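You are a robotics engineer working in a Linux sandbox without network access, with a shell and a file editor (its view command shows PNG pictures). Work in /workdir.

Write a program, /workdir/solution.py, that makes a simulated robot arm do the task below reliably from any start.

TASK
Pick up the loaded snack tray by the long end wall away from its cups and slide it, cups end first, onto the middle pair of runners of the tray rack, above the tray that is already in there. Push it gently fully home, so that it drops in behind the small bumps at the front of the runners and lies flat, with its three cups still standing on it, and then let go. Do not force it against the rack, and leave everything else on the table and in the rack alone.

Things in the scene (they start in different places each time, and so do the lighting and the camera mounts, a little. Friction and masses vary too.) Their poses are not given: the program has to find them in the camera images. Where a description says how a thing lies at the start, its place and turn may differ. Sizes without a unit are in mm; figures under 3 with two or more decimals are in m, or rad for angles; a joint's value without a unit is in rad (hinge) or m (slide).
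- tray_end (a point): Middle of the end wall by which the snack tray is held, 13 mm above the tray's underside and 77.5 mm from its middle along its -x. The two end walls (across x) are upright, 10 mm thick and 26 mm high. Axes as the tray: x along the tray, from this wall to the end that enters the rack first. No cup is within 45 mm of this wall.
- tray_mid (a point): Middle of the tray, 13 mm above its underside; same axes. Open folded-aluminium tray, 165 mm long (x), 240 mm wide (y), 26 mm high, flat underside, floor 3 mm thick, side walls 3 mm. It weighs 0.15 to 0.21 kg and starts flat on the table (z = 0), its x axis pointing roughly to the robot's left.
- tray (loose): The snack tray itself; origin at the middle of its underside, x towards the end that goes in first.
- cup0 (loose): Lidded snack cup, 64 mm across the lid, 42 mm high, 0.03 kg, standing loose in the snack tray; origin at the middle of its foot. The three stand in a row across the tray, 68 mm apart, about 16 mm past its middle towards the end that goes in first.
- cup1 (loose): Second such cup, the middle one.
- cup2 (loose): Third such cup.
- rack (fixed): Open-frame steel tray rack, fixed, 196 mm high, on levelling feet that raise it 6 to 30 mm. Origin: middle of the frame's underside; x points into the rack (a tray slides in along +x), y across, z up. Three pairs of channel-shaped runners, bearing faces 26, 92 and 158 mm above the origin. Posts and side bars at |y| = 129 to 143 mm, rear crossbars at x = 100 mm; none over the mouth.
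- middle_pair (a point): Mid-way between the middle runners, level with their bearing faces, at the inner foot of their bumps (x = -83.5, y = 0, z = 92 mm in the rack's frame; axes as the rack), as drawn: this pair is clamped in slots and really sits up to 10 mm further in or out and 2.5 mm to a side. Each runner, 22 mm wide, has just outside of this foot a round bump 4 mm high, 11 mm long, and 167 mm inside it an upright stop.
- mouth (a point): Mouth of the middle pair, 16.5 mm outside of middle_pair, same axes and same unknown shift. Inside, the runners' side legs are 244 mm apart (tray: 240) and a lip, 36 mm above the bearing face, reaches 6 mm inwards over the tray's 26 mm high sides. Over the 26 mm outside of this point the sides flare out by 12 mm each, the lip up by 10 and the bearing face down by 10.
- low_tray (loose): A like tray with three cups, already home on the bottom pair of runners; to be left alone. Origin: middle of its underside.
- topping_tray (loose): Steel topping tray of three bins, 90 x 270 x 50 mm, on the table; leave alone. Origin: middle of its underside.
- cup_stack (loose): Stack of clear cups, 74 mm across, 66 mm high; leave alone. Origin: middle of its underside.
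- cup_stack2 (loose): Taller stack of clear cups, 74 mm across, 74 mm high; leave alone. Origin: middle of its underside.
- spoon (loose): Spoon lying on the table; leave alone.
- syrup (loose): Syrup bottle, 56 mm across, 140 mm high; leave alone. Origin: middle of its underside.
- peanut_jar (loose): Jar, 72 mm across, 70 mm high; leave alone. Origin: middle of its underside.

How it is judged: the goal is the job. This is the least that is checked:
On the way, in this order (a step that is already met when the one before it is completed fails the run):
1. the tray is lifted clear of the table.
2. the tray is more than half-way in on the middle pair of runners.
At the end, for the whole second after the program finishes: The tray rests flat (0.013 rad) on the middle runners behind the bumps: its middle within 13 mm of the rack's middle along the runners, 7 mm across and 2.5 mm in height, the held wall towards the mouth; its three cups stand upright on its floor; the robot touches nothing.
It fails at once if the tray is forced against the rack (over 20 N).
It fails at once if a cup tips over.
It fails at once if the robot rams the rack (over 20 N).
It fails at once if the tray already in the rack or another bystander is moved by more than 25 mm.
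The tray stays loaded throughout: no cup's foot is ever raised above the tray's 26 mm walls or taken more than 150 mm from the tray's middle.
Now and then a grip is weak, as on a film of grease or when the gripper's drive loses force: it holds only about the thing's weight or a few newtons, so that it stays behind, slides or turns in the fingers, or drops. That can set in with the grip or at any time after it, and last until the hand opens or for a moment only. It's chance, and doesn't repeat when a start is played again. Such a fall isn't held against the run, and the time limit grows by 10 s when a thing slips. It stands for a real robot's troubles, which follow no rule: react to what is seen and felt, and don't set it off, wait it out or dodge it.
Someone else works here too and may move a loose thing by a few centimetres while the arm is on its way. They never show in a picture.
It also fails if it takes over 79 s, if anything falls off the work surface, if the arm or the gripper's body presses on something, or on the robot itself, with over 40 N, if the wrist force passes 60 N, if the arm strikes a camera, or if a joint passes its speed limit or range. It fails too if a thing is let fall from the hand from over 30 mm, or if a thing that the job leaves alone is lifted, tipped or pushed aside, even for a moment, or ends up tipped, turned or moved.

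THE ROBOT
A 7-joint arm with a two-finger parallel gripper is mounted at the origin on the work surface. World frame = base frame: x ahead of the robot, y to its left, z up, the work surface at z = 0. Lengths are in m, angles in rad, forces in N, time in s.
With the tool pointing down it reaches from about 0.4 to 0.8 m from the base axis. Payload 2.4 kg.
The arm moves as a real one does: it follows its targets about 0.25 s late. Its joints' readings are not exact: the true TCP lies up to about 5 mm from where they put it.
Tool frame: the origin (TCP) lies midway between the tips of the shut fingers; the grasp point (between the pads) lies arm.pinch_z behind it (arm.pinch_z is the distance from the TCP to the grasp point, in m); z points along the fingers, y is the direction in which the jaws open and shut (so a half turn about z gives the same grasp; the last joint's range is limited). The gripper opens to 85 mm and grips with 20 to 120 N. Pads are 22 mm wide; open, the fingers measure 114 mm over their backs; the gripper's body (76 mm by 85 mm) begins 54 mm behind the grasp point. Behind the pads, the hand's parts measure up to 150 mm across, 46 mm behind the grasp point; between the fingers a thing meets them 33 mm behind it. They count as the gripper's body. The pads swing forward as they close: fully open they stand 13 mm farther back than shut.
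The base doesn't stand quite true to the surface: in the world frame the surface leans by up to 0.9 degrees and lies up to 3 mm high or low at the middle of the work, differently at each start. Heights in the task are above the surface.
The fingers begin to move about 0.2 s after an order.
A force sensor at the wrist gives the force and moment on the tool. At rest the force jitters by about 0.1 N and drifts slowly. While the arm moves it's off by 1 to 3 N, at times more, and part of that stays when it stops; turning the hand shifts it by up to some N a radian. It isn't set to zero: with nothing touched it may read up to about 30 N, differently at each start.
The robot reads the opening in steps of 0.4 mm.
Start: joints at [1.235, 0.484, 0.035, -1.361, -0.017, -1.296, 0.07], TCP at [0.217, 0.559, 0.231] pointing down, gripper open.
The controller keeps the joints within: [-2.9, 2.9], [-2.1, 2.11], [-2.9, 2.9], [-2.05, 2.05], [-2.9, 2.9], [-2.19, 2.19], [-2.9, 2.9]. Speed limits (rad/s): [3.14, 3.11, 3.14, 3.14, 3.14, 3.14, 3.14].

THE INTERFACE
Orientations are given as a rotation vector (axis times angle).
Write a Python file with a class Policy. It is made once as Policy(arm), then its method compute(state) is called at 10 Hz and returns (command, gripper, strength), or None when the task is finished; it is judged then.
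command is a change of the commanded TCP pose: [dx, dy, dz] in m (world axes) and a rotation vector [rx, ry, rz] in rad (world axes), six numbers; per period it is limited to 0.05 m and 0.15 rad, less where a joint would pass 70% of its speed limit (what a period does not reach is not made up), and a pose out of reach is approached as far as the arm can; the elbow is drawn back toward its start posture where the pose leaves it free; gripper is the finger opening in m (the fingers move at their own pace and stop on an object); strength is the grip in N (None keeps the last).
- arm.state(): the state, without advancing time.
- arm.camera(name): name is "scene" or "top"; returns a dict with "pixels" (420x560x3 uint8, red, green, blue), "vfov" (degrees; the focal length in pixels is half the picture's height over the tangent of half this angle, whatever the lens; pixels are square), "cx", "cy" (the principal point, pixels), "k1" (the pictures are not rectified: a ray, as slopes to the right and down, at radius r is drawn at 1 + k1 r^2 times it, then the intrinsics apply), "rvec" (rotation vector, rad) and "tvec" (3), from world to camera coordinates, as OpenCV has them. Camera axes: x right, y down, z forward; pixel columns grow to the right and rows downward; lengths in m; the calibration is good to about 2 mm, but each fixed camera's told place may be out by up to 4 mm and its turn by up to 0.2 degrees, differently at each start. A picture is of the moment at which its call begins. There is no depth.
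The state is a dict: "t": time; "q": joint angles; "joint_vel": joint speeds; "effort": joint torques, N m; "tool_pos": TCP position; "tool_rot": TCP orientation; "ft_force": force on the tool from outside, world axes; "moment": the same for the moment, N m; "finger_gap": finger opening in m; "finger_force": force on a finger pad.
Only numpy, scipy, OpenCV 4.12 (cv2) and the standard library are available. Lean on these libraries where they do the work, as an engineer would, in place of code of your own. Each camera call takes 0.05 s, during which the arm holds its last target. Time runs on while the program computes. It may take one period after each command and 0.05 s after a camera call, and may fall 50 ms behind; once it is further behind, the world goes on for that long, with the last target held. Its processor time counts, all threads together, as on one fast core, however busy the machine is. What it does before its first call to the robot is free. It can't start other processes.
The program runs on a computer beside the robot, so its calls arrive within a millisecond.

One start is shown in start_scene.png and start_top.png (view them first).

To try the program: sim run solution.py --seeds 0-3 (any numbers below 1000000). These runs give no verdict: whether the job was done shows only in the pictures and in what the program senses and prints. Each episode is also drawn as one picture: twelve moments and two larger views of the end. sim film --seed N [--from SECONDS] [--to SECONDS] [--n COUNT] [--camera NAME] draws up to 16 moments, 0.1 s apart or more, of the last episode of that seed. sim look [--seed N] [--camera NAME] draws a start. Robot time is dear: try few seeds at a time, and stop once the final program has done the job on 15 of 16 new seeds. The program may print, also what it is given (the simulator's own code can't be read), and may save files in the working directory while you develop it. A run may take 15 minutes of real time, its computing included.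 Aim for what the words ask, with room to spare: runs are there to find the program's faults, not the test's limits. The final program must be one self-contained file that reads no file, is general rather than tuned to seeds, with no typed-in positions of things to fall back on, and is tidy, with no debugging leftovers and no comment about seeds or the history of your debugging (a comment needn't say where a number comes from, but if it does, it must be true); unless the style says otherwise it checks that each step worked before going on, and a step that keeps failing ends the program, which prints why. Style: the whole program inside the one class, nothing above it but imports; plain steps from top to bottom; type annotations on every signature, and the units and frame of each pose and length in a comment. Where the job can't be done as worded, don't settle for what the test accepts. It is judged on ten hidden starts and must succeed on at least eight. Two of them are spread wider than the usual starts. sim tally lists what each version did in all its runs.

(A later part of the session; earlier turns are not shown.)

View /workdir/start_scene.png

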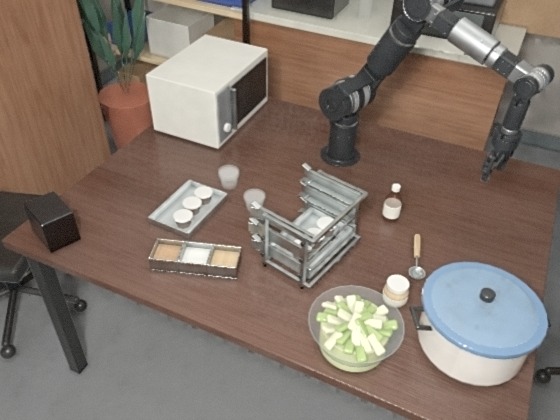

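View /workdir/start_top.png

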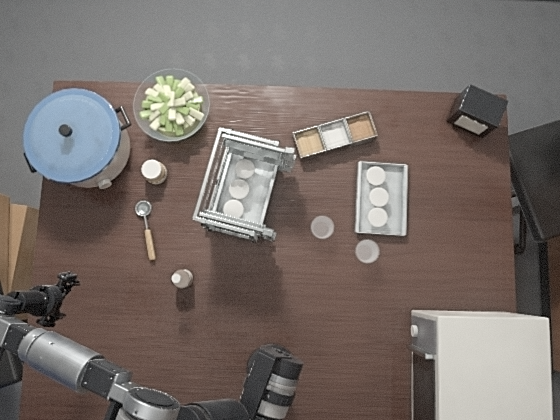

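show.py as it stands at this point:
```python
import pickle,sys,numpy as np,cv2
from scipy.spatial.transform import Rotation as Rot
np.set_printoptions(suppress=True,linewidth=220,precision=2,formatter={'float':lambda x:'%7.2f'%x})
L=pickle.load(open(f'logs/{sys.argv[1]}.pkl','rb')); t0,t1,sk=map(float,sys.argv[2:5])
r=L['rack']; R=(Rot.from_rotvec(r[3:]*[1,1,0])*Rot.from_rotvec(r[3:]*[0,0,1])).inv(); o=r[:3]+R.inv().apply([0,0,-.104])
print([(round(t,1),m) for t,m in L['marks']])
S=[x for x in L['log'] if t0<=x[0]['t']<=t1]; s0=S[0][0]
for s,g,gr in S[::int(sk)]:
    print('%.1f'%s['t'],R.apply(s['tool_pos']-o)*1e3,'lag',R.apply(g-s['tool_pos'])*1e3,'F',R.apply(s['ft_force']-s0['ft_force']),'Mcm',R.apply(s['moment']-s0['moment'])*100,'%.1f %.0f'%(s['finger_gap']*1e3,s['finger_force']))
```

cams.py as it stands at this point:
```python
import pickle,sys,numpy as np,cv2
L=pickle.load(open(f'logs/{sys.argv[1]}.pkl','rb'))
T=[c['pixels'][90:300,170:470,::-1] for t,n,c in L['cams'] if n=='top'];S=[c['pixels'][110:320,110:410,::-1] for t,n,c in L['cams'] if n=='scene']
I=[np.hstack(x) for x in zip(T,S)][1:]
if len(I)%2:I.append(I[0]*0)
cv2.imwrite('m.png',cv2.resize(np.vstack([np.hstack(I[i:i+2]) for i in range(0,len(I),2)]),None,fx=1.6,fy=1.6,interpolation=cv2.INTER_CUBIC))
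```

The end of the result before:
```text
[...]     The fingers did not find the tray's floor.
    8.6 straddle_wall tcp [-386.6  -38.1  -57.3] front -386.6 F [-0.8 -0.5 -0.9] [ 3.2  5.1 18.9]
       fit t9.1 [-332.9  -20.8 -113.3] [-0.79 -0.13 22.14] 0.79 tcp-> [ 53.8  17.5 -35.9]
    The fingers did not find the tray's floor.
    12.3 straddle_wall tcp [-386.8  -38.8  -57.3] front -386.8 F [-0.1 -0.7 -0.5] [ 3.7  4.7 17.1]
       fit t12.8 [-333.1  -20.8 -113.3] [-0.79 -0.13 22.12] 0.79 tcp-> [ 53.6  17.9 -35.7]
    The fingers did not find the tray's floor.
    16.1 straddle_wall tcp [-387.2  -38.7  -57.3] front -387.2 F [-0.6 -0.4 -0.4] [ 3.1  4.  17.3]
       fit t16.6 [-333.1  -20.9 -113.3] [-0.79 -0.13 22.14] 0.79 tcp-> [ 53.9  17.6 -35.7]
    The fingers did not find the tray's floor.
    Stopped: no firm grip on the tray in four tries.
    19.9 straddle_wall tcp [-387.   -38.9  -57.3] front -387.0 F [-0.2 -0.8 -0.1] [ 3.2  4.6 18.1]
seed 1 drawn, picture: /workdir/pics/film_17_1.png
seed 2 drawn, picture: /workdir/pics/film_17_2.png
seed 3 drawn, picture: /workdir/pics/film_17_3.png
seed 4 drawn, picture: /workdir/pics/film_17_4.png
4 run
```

```bash
cd /workdir; python3 show.py 16418 5.3 7.5 2;python3 show.py 19602 7.5 9 1; python3 show.py 17601 6.5 8 1;python3 show.py 05724 8.5 13 1; python3 show.py 05724 28.5 35 1; python3 - <<'E'
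import pickle,glob
for f in sorted(glob.glob('logs/*.pkl')):
    L=pickle.load(open(f,'rb')); print(f,min(x[0]['tool_pos'][2] for x in L['log']))
E
python3 cams.py 16418
```

View /workdir/pics/film_17_1.png

```text
[(0.0, 'approach'), (5.3, 'straddle_wall'), (7.9, 'approach'), (8.4, 'straddle_wall'), (10.9, 'approach'), (11.4, 'straddle_wall'), (13.9, 'approach'), (14.4, 'straddle_wall'), (16.8, None)]
5.3 [-459.57 -132.19  -40.56] lag [ -14.64   -9.50   -2.90] F [   0.00    0.00    0.00] Mcm [   0.00    0.00    0.00] 42.1 0
5.8 [-459.66 -131.93  -42.38] lag [ -14.55   -9.90   -8.19] F [  -0.37    0.10    0.18] Mcm [   0.56    1.21   -1.54] 42.1 0
6.0 [-459.61 -132.48  -44.41] lag [ -14.61   -9.51  -15.05] F [  -0.32    0.54    0.18] Mcm [   0.88    0.35   -1.97] 42.1 0
6.2 [-459.63 -132.43  -52.30] lag [ -14.59   -9.63  -11.11] F [  -0.62   -0.00   -0.22] Mcm [   2.45    0.84   -1.10] 42.1 0
6.4 [-459.54 -132.15  -60.05] lag [ -14.68   -9.92   -3.36] F [  -0.46    0.23   -0.68] Mcm [   1.90   -0.08   -2.37] 42.1 0
6.6 [-459.57 -132.32  -62.38] lag [ -14.64   -9.77   -3.43] F [  -0.10   -0.29   -0.26] Mcm [   1.79    0.19   -0.92] 42.1 0
6.8 [-459.58 -132.43  -63.72] lag [ -14.63   -9.69   -4.49] F [  -0.41   -0.26    0.04] Mcm [   1.21    0.33   -1.41] 42.1 0
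7.0 [-459.57 -132.48  -65.79] lag [ -14.62   -9.67   -4.82] F [  -0.07   -0.39    0.19] Mcm [   1.43    0.78   -1.02] 42.1 0
7.2 [-460.50 -132.86  -67.20] lag [ -13.72   -9.20    3.92] F [  -1.83    0.35    7.17] Mcm [  16.82    3.85    1.29] 42.1 4
7.4 [-460.51 -132.81  -66.85] lag [ -13.73   -9.15   12.22] F [  -0.93    0.18    1.47] Mcm [   4.92   -0.51   -1.96] 42.1 1
[(0.0, 'approach'), (5.5, 'straddle_wall'), (9.5, 'approach'), (10.0, 'straddle_wall'), (14.0, 'approach'), (14.5, 'straddle_wall'), (18.5, 'approach'), (19.0, 'straddle_wall'), (22.9, None)]
7.5 [-477.40  107.84  -77.04] lag [ -17.16   -4.41   -4.54] F [   0.00    0.00    0.00] Mcm [   0.00    0.00    0.00] 42.1 0
7.6 [-477.42  107.86  -78.27] lag [ -17.15   -4.41   -4.51] F [  -0.37    0.06    0.32] Mcm [   0.57    0.32   -0.52] 42.1 0
7.7 [-477.43  107.85  -79.47] lag [ -17.16   -4.40   -4.51] F [  -0.27   -0.06   -0.25] Mcm [   0.96   -0.52    0.41] 42.1 0
7.8 [-477.44  107.85  -80.68] lag [ -17.17   -4.40   -4.50] F [  -0.08    0.15    0.04] Mcm [   0.37    0.17   -0.51] 42.1 0
7.9 [-477.45  107.87  -81.89] lag [ -17.18   -4.41   -4.49] F [  -0.39    0.09    0.09] Mcm [   1.54   -0.33    0.01] 42.1 0
8.0 [-477.48  107.89  -83.09] lag [ -17.16   -4.42   -4.49] F [  -0.46   -0.10    0.36] Mcm [   1.67    0.29   -0.01] 42.1 0
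8.1 [-477.48  107.89  -84.30] lag [ -17.18   -4.41   -4.48] F [  -0.03   -0.16    0.55] Mcm [   0.75    0.35    0.98] 42.1 0
8.2 [-477.51  107.91  -85.49] lag [ -17.17   -4.42   -4.48] F [  -0.22    0.05    0.22] Mcm [   1.66    0.77   -0.05] 42.1 0
8.3 [-477.53  107.91  -86.69] lag [ -17.16   -4.42   -4.49] F [  -0.17   -0.05    0.07] Mcm [   0.78    0.44   -0.26] 42.1 0
8.4 [-477.54  107.91  -87.90] lag [ -17.17   -4.41   -4.48] F [  -0.33   -0.27    0.13] Mcm [   1.26    1.01   -0.28] 42.1 0
8.5 [-477.68  107.90  -88.52] lag [ -16.96   -4.43    1.19] F [   1.91    0.83   10.19] Mcm [  20.95  -19.02   -3.24] 42.1 5
8.6 [-478.21  107.42  -88.58] lag [ -16.39   -3.97    4.07] F [   2.09    1.54   13.21] Mcm [  28.94  -17.68   -2.81] 42.1 7
8.7 [-478.36  107.28  -88.61] lag [ -16.17   -3.86    8.49] F [   2.41    1.55   14.08] Mcm [  31.39  -19.27   -3.60] 42.1 7
8.8 [-478.17  107.35  -88.33] lag [ -16.28   -3.96   13.75] F [  -0.85   -0.48   -0.19] Mcm [  -0.38    0.91    0.33] 42.1 0
8.9 [-477.18  108.25  -86.51] lag [ -17.18   -4.89   18.06] F [  -0.41   -0.31   -0.41] Mcm [   0.90   -0.55    1.06] 42.1 0
[(0.0, 'approach'), (5.2, 'straddle_wall'), (8.6, 'approach'), (9.1, 'straddle_wall'), (12.3, 'approach'), (12.8, 'straddle_wall'), (16.1, 'approach'), (16.6, 'straddle_wall'), (19.9, None)]
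6.6 [-386.55  -38.31  -72.66] lag [ -18.09  -10.95   -4.22] F [   0.00    0.00    0.00] Mcm [   0.00    0.00    0.00] 42.1 0
6.7 [-386.54  -38.37  -73.39] lag [ -18.09  -10.90   -4.69] F [  -0.28   -0.21   -0.14] Mcm [  -1.19    0.30    0.21] 42.1 0
6.8 [-386.55  -38.48  -74.12] lag [ -18.08  -10.81   -5.16] F [  -0.16   -0.39   -0.17] Mcm [  -1.62   -0.44    0.21] 42.1 0
6.9 [-386.55  -38.51  -75.24] lag [ -18.07  -10.79   -5.24] F [  -0.13   -0.44   -0.33] Mcm [  -2.29   -1.48    0.64] 42.1 0
7.0 [-386.54  -38.46  -76.56] lag [ -18.07  -10.86   -5.12] F [  -0.19   -0.57   -0.42] Mcm [  -1.95   -0.57    0.87] 42.1 0
7.1 [-386.50  -38.42  -77.88] lag [ -18.10  -10.92   -5.00] F [  -0.23   -0.12   -0.26] Mcm [  -1.46   -1.50    0.56] 42.1 0
7.2 [-386.52  -38.44  -79.10] lag [ -18.08  -10.91   -4.98] F [  -0.07   -0.35   -0.42] Mcm [  -2.75   -1.83    0.75] 42.1 0
7.3 [-386.49  -38.45  -80.32] lag [ -18.11  -10.91   -4.96] F [   0.16   -0.38   -0.15] Mcm [  -2.40   -1.09    0.88] 42.1 0
7.4 [-386.48  -38.45  -81.52] lag [ -18.11  -10.93   -4.96] F [   0.32   -0.61   -0.37] Mcm [  -1.76   -2.63    0.42] 42.1 0
7.5 [-386.47  -38.46  -82.73] lag [ -18.11  -10.93   -4.95] F [   0.30   -0.39   -0.66] Mcm [  -2.23   -1.82    0.85] 42.1 0
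7.6 [-386.47  -38.48  -83.94] lag [ -18.11  -10.93   -4.95] F [   0.20   -0.13   -0.44] Mcm [  -0.37   -1.71   -0.26] 42.1 0
7.7 [-386.57  -38.57  -84.34] lag [ -18.03  -10.77    1.02] F [   2.34    3.41   10.86] Mcm [  55.82  -17.93   -5.38] 42.1 6
7.8 [-386.66  -38.68  -84.44] lag [ -17.95  -10.62    3.90] F [   3.60    4.97   18.51] Mcm [  78.14  -28.08   -7.14] 42.1 10
7.9 [-386.73  -38.90  -84.38] lag [ -17.91  -10.35    8.09] F [   2.35    2.69   12.57] Mcm [  51.37  -14.43   -4.60] 42.1 7
8.0 [-386.61  -38.85  -84.12] lag [ -18.05  -10.33   13.06] F [   0.50   -0.28   -1.06] Mcm [  -0.83   -2.95   -0.44] 42.1 0
[(0.0, 'approach'), (5.2, 'straddle_wall'), (10.7, 'grip_and_lift'), (13.0, 'carry_to_mouth'), (15.4, 'line_up'), (16.8, 'slide_in'), (30.4, 'lower_onto_runners'), (32.4, 'press_home'), (34.3, 'let_go'), (37.4, None)]
8.6 [-419.48   41.01  -87.32] lag [ -10.95   -5.02   -4.83] F [   0.00    0.00    0.00] Mcm [   0.00    0.00    0.00] 42.1 0
8.7 [-419.46   41.02  -88.53] lag [ -10.96   -5.01   -4.82] F [   0.20    0.18    0.16] Mcm [  -0.27   -0.44    0.33] 42.1 0
8.8 [-419.46   41.05  -89.74] lag [ -10.96   -5.03   -4.81] F [   0.41    0.40    0.13] Mcm [  -0.82   -0.25    0.62] 42.1 0
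8.9 [-419.46   41.06  -90.92] lag [ -10.95   -5.03   -4.82] F [  -0.01    0.39    0.21] Mcm [  -0.33   -1.14   -0.40] 42.1 0
9.0 [-419.44   41.08  -92.13] lag [ -10.96   -5.03   -4.81] F [   0.18   -0.06    0.32] Mcm [  -0.95   -0.82    0.07] 42.1 0
9.1 [-419.44   41.09  -93.32] lag [ -10.96   -5.03   -4.82] F [   0.47    0.14    0.21] Mcm [  -0.43   -1.03   -0.18] 42.1 0
9.2 [-419.45   41.10  -94.52] lag [ -10.95   -5.02   -4.82] F [   0.05    0.25    0.40] Mcm [  -1.06   -0.23   -0.14] 42.1 0
9.3 [-419.44   41.11  -95.72] lag [ -10.95   -5.02   -4.82] F [  -0.22    0.58    0.23] Mcm [  -0.42    0.06   -0.73] 42.1 0
9.4 [-419.44   41.14  -96.93] lag [ -10.94   -5.03   -4.81] F [   0.09    0.65    0.21] Mcm [  -0.14   -0.15    0.30] 42.1 0
9.5 [-419.43   41.14  -98.13] lag [ -10.95   -5.03   -4.81] F [  -0.20    0.45    0.34] Mcm [  -0.77    0.04    0.48] 42.1 0
9.6 [-419.42   41.16  -99.32] lag [ -10.95   -5.03   -4.82] F [  -0.06    0.18    0.54] Mcm [  -0.46   -1.66    1.15] 42.1 0
9.7 [-419.42   41.16 -100.51] lag [ -10.95   -5.02   -4.83] F [  -0.17    0.19    0.38] Mcm [  -0.58    0.05    0.64] 42.1 0
9.8 [-419.40   41.20 -101.73] lag [ -10.96   -5.04   -4.81] F [   0.01    0.27    0.58] Mcm [  -0.95   -0.15   -0.39] 42.1 0
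9.9 [-419.39   41.20 -102.93] lag [ -10.96   -5.03   -4.81] F [  -0.10    0.31    0.35] Mcm [  -0.59   -0.11   -0.16] 42.1 0
10.0 [-419.39   41.23 -104.13] lag [ -10.96   -5.04   -4.81] F [   0.02    0.31    0.38] Mcm [  -0.76    0.16    0.25] 42.1 0
10.1 [-419.38   41.23 -105.32] lag [ -10.96   -5.02   -4.83] F [   0.57    0.22    2.25] Mcm [   0.69   -9.19    0.69] 42.1 1
10.2 [-419.41   41.20 -105.51] lag [ -10.97   -5.08    2.39] F [   1.91    2.27   14.58] Mcm [  44.87  -71.07    4.93] 42.1 7
10.3 [-419.42   41.18 -105.62] lag [ -10.96   -5.06    2.50] F [   3.15    4.20   23.94] Mcm [  91.85 -122.86    7.79] 42.1 12
10.4 [-419.49   41.06 -105.53] lag [ -10.89   -4.94    2.41] F [   1.99    3.34   15.96] Mcm [  63.95  -78.69    6.49] 42.1 8
10.5 [-419.52   40.98 -105.23] lag [ -10.85   -4.86    2.11] F [  -0.16    0.54    0.60] Mcm [  -1.09    1.61    0.64] 42.1 0
10.6 [-419.32   41.31 -104.68] lag [ -11.05   -5.19    1.55] F [   0.29    0.53    0.02] Mcm [   0.48    0.02   -0.09] 42.1 0
10.7 [-419.35   41.35 -103.77] lag [ -11.02   -5.23    0.64] F [   0.04    0.38   -0.09] Mcm [  -0.34   -0.52   -0.15] 42.1 0
10.8 [-419.40   41.24 -103.10] lag [ -10.98   -5.12   -0.02] F [   0.04    0.30   -0.11] Mcm [  -1.04    0.25   -0.02] 42.1 0
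10.9 [-419.43   41.22 -102.76] lag [ -10.95   -5.10   -0.37] F [  -0.05    0.20    0.09] Mcm [  -0.58   -0.57   -0.31] 42.1 0
11.0 [-419.42   41.22 -102.57] lag [ -10.96   -5.10   -0.55] F [  -0.00    0.17    0.11] Mcm [  -0.05   -0.73    0.78] 42.1 0
11.1 [-419.40   41.20 -102.48] lag [ -10.97   -5.08   -0.65] F [   0.05    0.22    0.04] Mcm [  -0.34    0.16    0.35] 42.1 0
11.2 [-419.68   41.19 -102.33] lag [ -10.70   -5.07   -0.79] F [  -0.99    0.30    0.49] Mcm [  -1.67   15.41    1.21] 28.7 0
11.3 [-419.72   41.09 -102.22] lag [ -10.66   -4.97   -0.91] F [  -0.89    0.29    0.63] Mcm [  -2.71   15.71    0.32] 13.8 0
11.4 [-419.60   41.01 -101.93] lag [ -10.78   -4.89   -1.19] F [  -0.42    0.20    1.14] Mcm [  -3.84   26.59    0.41] 7.8 98
11.5 [-419.60   41.01 -101.93] lag [ -10.77   -4.89   -1.19] F [   0.26    0.99    5.45] Mcm [   9.67   12.20   -1.67] 7.8 99
11.6 [-419.59   41.02 -101.94] lag [ -10.78   -4.90   -1.18] F [  -0.21    0.38    4.65] Mcm [  -2.38   16.71   -1.04] 7.8 99
11.7 [-419.59   41.01 -101.94] lag [ -10.79   -4.89   -0.50] F [  -0.27    0.47    5.40] Mcm [  -0.16   16.93   -2.00] 7.8 99
11.8 [-419.59   41.01 -101.95] lag [ -10.79   -4.89    1.46] F [  -0.21    0.23    5.11] Mcm [  -2.78   17.92   -1.74] 7.8 99
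11.9 [-419.57   41.02 -101.92] lag [ -10.81   -4.90    4.35] F [  -0.75   -0.44    2.72] Mcm [ -16.20   26.66   -2.25] 7.8 99
12.0 [-419.25   41.30 -101.90] lag [ -11.12   -5.18    7.77] F [   0.03    0.06   -2.96] Mcm [  -8.08   20.35   -1.42] 7.8 98
12.1 [-418.73   41.96 -100.91] lag [ -11.64   -5.84   10.23] F [  -0.24    0.12   -3.16] Mcm [  -5.33   22.77    0.10] 7.8 98
12.2 [-418.78   42.23  -98.42] lag [ -11.60   -6.11   10.66] F [   0.09   -0.03   -2.64] Mcm [  -6.10   23.42   -0.65] 7.8 98
12.3 [-418.78   42.55  -95.28] lag [ -11.60   -6.43    9.48] F [   0.10    0.28   -2.63] Mcm [  -4.42   22.18    0.79] 7.8 98
12.4 [-419.00   42.16  -91.77] lag [ -11.38   -6.04    6.64] F [   0.02    0.50   -2.52] Mcm [  -4.32   22.96    0.65] 7.8 98
12.5 [-419.24   41.57  -88.58] lag [ -11.13   -5.45    3.45] F [  -0.23    0.50   -2.84] Mcm [  -4.98   22.62   -0.01] 7.8 98
12.6 [-419.32   41.34  -86.38] lag [ -11.06   -5.22    1.26] F [   0.43    0.08   -2.81] Mcm [  -4.62   21.84    1.39] 7.8 98
12.7 [-419.37   41.30  -85.23] lag [ -11.01   -5.18    0.11] F [   0.13    0.13   -3.00] Mcm [  -4.26   22.93   -0.34] 7.8 98
12.8 [-419.35   41.30  -84.80] lag [ -11.02   -5.18   -0.32] F [   0.01    0.21   -2.94] Mcm [  -4.74   22.71    0.67] 7.8 98
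12.9 [-419.35   41.32  -84.65] lag [ -11.03   -5.20   -0.47] F [   0.11    0.43   -2.92] Mcm [  -4.54   23.34   -0.09] 7.8 98
13.0 [-419.35   41.28  -84.56] lag [ -11.03   -5.18    1.44] F [   0.14    0.26   -2.98] Mcm [  -4.85   22.35    0.61] 7.8 98
[(0.0, 'approach'), (5.2, 'straddle_wall'), (10.7, 'grip_and_lift'), (13.0, 'carry_to_mouth'), (15.4, 'line_up'), (16.8, 'slide_in'), (30.4, 'lower_onto_runners'), (32.4, 'press_home'), (34.3, 'let_go'), (37.4, None)]
28.6 [-107.05    1.70    9.95] lag [  -1.85   -5.07   -0.75] F [   0.00    0.00    0.00] Mcm [   0.00    0.00    0.00] 7.8 98
28.7 [-104.27    1.69    9.95] lag [  -2.41   -5.06   -0.75] F [  -0.14    0.35   -0.11] Mcm [   0.15   -1.07    2.80] 7.8 98
28.8 [-101.52    1.69    9.97] lag [  -3.17   -5.06   -0.77] F [  -0.09    0.21    0.33] Mcm [   1.05   -0.97    1.62] 7.8 98
28.9 [ -98.98    1.70    9.96] lag [  -3.93   -5.07   -0.76] F [   0.05    0.26   -0.02] Mcm [   0.80   -1.32   -1.16] 7.8 98
29.0 [ -96.69    1.69    9.96] lag [  -4.63   -5.06   -0.76] F [  -0.38    0.32   -0.01] Mcm [  -0.17   -0.92   -0.38] 7.8 98
29.1 [ -94.64    1.70    9.95] lag [  -5.25   -5.07   -0.76] F [  -0.41    0.42    0.02] Mcm [   0.53   -0.60    3.05] 7.8 98
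29.2 [ -92.76    1.70    9.96] lag [  -5.86   -5.07   -0.77] F [   0.02    0.49   -0.09] Mcm [   0.30   -1.55    0.82] 7.8 98
29.3 [ -91.08    1.70    9.97] lag [  -6.39   -5.07   -0.77] F [  -0.44    0.44    0.28] Mcm [   0.92   -1.70    3.52] 7.8 98
29.4 [ -89.61    1.71    9.95] lag [  -6.84   -5.09   -0.75] F [  -0.30    0.58    0.46] Mcm [   0.78   -0.78    1.15] 7.8 98
29.5 [ -88.24    1.70    9.95] lag [  -7.30   -5.08   -0.75] F [  -0.02    0.25    0.16] Mcm [  -0.46   -1.50    1.87] 7.8 98
29.6 [ -87.02    1.70    9.95] lag [  -7.70   -5.08   -0.76] F [  -0.00    0.29    0.33] Mcm [   1.06   -0.78    2.16] 7.8 98
29.7 [ -85.91    1.71    9.96] lag [  -8.07   -5.09   -0.76] F [   0.03    0.04    0.35] Mcm [   0.47   -0.36    0.67] 7.8 98
29.8 [ -84.89    1.71    9.95] lag [  -8.39   -5.08   -0.76] F [   0.16    0.15    0.33] Mcm [  -0.15   -0.81    0.25] 7.8 98
29.9 [ -83.98    1.71    9.93] lag [  -8.60   -5.09   -0.74] F [  -0.09    0.14    0.48] Mcm [   0.21   -1.76    2.82] 7.8 98
30.0 [ -83.16    1.71    9.94] lag [  -8.73   -5.09   -0.74] F [  -0.20    0.38    0.62] Mcm [   1.02   -0.93    0.61] 7.8 98
30.1 [ -82.36    1.71    9.94] lag [  -8.82   -5.08   -0.74] F [  -0.13    0.26    0.51] Mcm [  -0.10   -1.40    0.01] 7.8 98
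30.2 [ -81.59    1.71    9.93] lag [  -8.90   -5.08   -0.73] F [  -0.44    0.11    0.69] Mcm [   1.43    4.42   -0.57] 7.8 98
30.3 [ -81.48    1.76    9.94] lag [  -8.31   -5.13   -0.72] F [  -4.38    0.12    0.95] Mcm [  -3.80   66.96    1.66] 7.8 98
30.4 [ -81.47    1.75    9.96] lag [   0.00   -5.13   -0.74] F [  -5.46    0.24    0.97] Mcm [  -0.37   87.32    7.50] 7.8 98
30.5 [ -81.44    1.75   10.00] lag [  -0.03   -5.13   -0.78] F [  -7.20    0.32    1.17] Mcm [  -0.14  113.38    9.69] 7.8 98
30.6 [ -81.32    1.75   10.17] lag [  -0.15   -5.13   -0.95] F [ -14.33    0.60    2.24] Mcm [   1.27  233.96   17.97] 7.8 98
30.7 [ -81.20    1.77   10.32] lag [  -0.26   -5.13   -1.70] F [ -19.38    1.06    2.97] Mcm [   5.13  326.19   30.71] 7.8 98
30.8 [ -81.19    1.71   10.35] lag [  -0.27   -5.07   -2.33] F [ -21.44    0.96    3.35] Mcm [   5.93  361.17   37.07] 7.8 99
30.9 [ -81.16    1.69   10.26] lag [  -0.30   -5.04   -2.84] F [ -22.11    0.86    3.47] Mcm [   4.35  372.23   38.67] 7.8 99
31.0 [ -81.19    1.71    9.99] lag [  -0.27   -5.05   -3.16] F [ -22.06    0.04    3.75] Mcm [ -12.52  371.96   40.96] 7.8 99
31.1 [ -81.17    1.76    9.60] lag [  -0.28   -5.10   -3.38] F [ -22.14   -0.12    3.53] Mcm [ -10.74  370.84   39.85] 7.8 99
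31.2 [ -81.19    1.73    9.17] lag [  -0.26   -5.06   -3.55] F [ -22.21    0.71    3.55] Mcm [   2.96  371.39   38.87] 7.8 99
31.3 [ -81.21    1.64    8.73] lag [  -0.24   -4.96   -3.70] F [ -22.32    1.22    3.45] Mcm [  13.82  371.27   40.13] 7.8 99
31.4 [ -81.21    1.53    8.28] lag [  -0.24   -4.84   -3.86] F [ -22.29    1.51    3.33] Mcm [  20.88  372.90   40.78] 7.8 99
31.5 [ -81.19    1.38    7.81] lag [  -0.25   -4.69   -3.99] F [ -22.29    1.92    3.21] Mcm [  27.01  374.65   40.82] 7.8 99
31.6 [ -81.21    1.20    7.35] lag [  -0.23   -4.50   -4.12] F [ -22.48    1.86    3.37] Mcm [  31.56  374.96   41.51] 7.8 99
31.7 [ -81.24    1.06    6.78] lag [  -0.20   -4.36   -4.16] F [ -22.30    1.48    3.39] Mcm [  24.28  369.89   40.04] 7.8 99
31.8 [ -81.25    0.96    6.23] lag [  -0.19   -4.24   -4.21] F [ -22.63    1.35    3.62] Mcm [  20.80  367.80   39.24] 7.8 99
31.9 [ -81.24    0.87    5.68] lag [  -0.19   -4.15   -4.26] F [ -22.47    1.25    3.62] Mcm [  20.47  364.65   39.69] 7.8 99
32.0 [ -81.25    0.87    5.15] lag [  -0.18   -4.14   -4.33] F [ -22.33    1.41    4.41] Mcm [  26.03  349.47   39.29] 7.8 99
32.1 [ -81.28    0.85    4.67] lag [  -0.14   -4.12   -4.45] F [ -22.23    1.78    5.20] Mcm [  33.32  338.19   39.11] 7.8 99
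32.2 [ -81.28    0.80    4.17] lag [  -0.14   -4.06   -4.54] F [ -22.44    1.89    5.85] Mcm [  38.57  328.51   38.36] 7.8 99
32.3 [ -81.32    0.79    3.68] lag [  -0.11   -4.04   -4.65] F [ -22.43    2.22    6.50] Mcm [  43.83  317.41   36.48] 7.8 99
32.4 [ -81.31    0.79    3.17] lag [  -0.14   -4.10    0.95] F [ -23.09    2.76    7.33] Mcm [  48.88  313.18   37.93] 7.8 99
32.5 [ -81.35    0.78    2.70] lag [  -0.10   -4.09    1.42] F [ -23.11    2.72    8.22] Mcm [  52.16  302.74   37.77] 7.8 100
32.6 [ -81.34    0.78    2.67] lag [  -0.10   -4.09    1.46] F [ -22.98    2.48    8.02] Mcm [  48.41  303.06   36.32] 7.8 100
32.7 [ -77.46    1.06    2.62] lag [  -3.98   -4.37    1.50] F [ -14.57   -1.31    2.86] Mcm [ -26.88  234.53   13.41] 17.9 8
32.8 [ -77.35    1.09    3.30] lag [  -4.10   -4.40    0.82] F [ -14.25   -1.36    2.92] Mcm [ -29.23  223.79   13.28] 17.9 7
32.9 [ -77.32    1.09    3.76] lag [  -4.12   -4.40    0.36] F [ -14.43   -1.37    2.78] Mcm [ -28.76  226.17   14.23] 17.9 7
33.0 [ -77.28    1.11    3.91] lag [  -4.16   -4.42    0.22] F [ -14.68   -1.57    2.64] Mcm [ -31.66  229.37   14.95] 17.9 7
33.1 [ -77.29    1.10    3.97] lag [  -4.15   -4.41    0.15] F [ -14.64   -1.58    2.67] Mcm [ -32.11  232.98   14.23] 17.9 7
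33.2 [ -77.28    1.09    3.99] lag [  -4.16   -4.41    0.13] F [ -14.82   -1.68    2.81] Mcm [ -32.35  235.92   14.61] 17.9 7
33.3 [ -77.28    1.10    4.00] lag [  -3.68   -4.42    0.12] F [ -15.01   -1.70    2.87] Mcm [ -32.14  239.86   15.10] 17.9 7
33.4 [ -77.28    1.10    4.02] lag [  -3.19   -4.41    0.10] F [ -15.16   -1.61    2.75] Mcm [ -32.31  243.15   15.04] 17.9 8
33.5 [ -77.25    1.12    4.02] lag [  -2.72   -4.43    0.10] F [ -16.06   -1.87    2.85] Mcm [ -34.81  259.06   15.46] 17.9 8
33.6 [ -77.27    1.10    4.12] lag [  -2.22   -4.42    0.01] F [ -16.47   -1.70    2.81] Mcm [ -31.56  263.97   14.34] 17.9 8
33.7 [ -77.25    1.11    4.20] lag [  -1.75   -4.42   -0.08] F [ -17.03   -1.48    2.63] Mcm [ -30.41  276.06   15.93] 17.9 8
33.8 [ -77.20    1.11    4.32] lag [  -1.30   -4.42   -0.20] F [ -17.87   -1.42    2.65] Mcm [ -28.26  292.27   16.79] 17.9 9
33.9 [ -77.20    1.10    4.43] lag [  -0.82   -4.41   -0.31] F [ -18.68   -1.19    2.77] Mcm [ -27.35  306.69   17.25] 17.9 9
34.0 [ -77.16    1.09    4.55] lag [  -0.37   -4.40   -0.43] F [ -19.46   -1.31    2.77] Mcm [ -26.26  322.78   17.57] 17.9 10
34.1 [ -77.14    1.09    4.66] lag [  -5.04   -0.00   -0.00] F [ -20.43   -1.34    2.73] Mcm [ -25.80  337.50   19.24] 17.9 10
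34.2 [ -77.13    1.09    4.76] lag [  -5.04    0.00   -0.10] F [ -21.09   -1.14    2.94] Mcm [ -25.16  351.23   20.07] 17.9 11
34.3 [ -77.19    1.15    5.05] lag [  -4.99   -0.06   -0.38] F [ -17.39   -2.88    2.35] Mcm [ -51.22  289.43   19.54] 17.9 9
34.4 [ -77.22    2.37    5.46] lag [  -4.95   -1.28   -0.79] F [ -14.69   -1.87    2.17] Mcm [ -48.20  242.03   16.12] 17.9 7
34.5 [ -77.21    2.43    5.81] lag [  -4.96   -1.34   -1.15] F [ -13.26   -5.40    0.89] Mcm [-103.05  225.06   16.75] 17.9 7
34.6 [ -72.65    4.21    5.54] lag [  -9.53   -3.12   -0.88] F [   0.07    0.33    2.82] Mcm [   0.18  -26.47    1.76] 31.3 0
34.7 [ -71.09    5.29    5.41] lag [ -11.08   -4.19   -0.75] F [  -0.22    0.37    2.78] Mcm [   0.19  -24.00    0.78] 33.9 0
34.8 [ -70.86    5.89    5.42] lag [ -11.31   -4.79    0.71] F [  -0.25    0.10    2.85] Mcm [  -0.16  -23.35    1.17] 33.9 0
34.9 [ -70.76    6.02    5.46] lag [ -11.41   -4.92    4.93] F [  -0.20    0.19    2.86] Mcm [  -1.24  -22.91    1.38] 33.9 0
35.0 [ -70.72    6.02    5.74] lag [ -11.45   -4.93   11.29] F [  -0.22    0.16    3.04] Mcm [  -0.27  -23.39    1.75] 33.9 0
logs/05724.pkl -0.001190609469184735
logs/16418.pkl 0.0361123592888101
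logs/17601.pkl 0.028837655176942378
logs/19602.pkl 0.021120592140206725
logs/34136.pkl 0.003353110258666747
```

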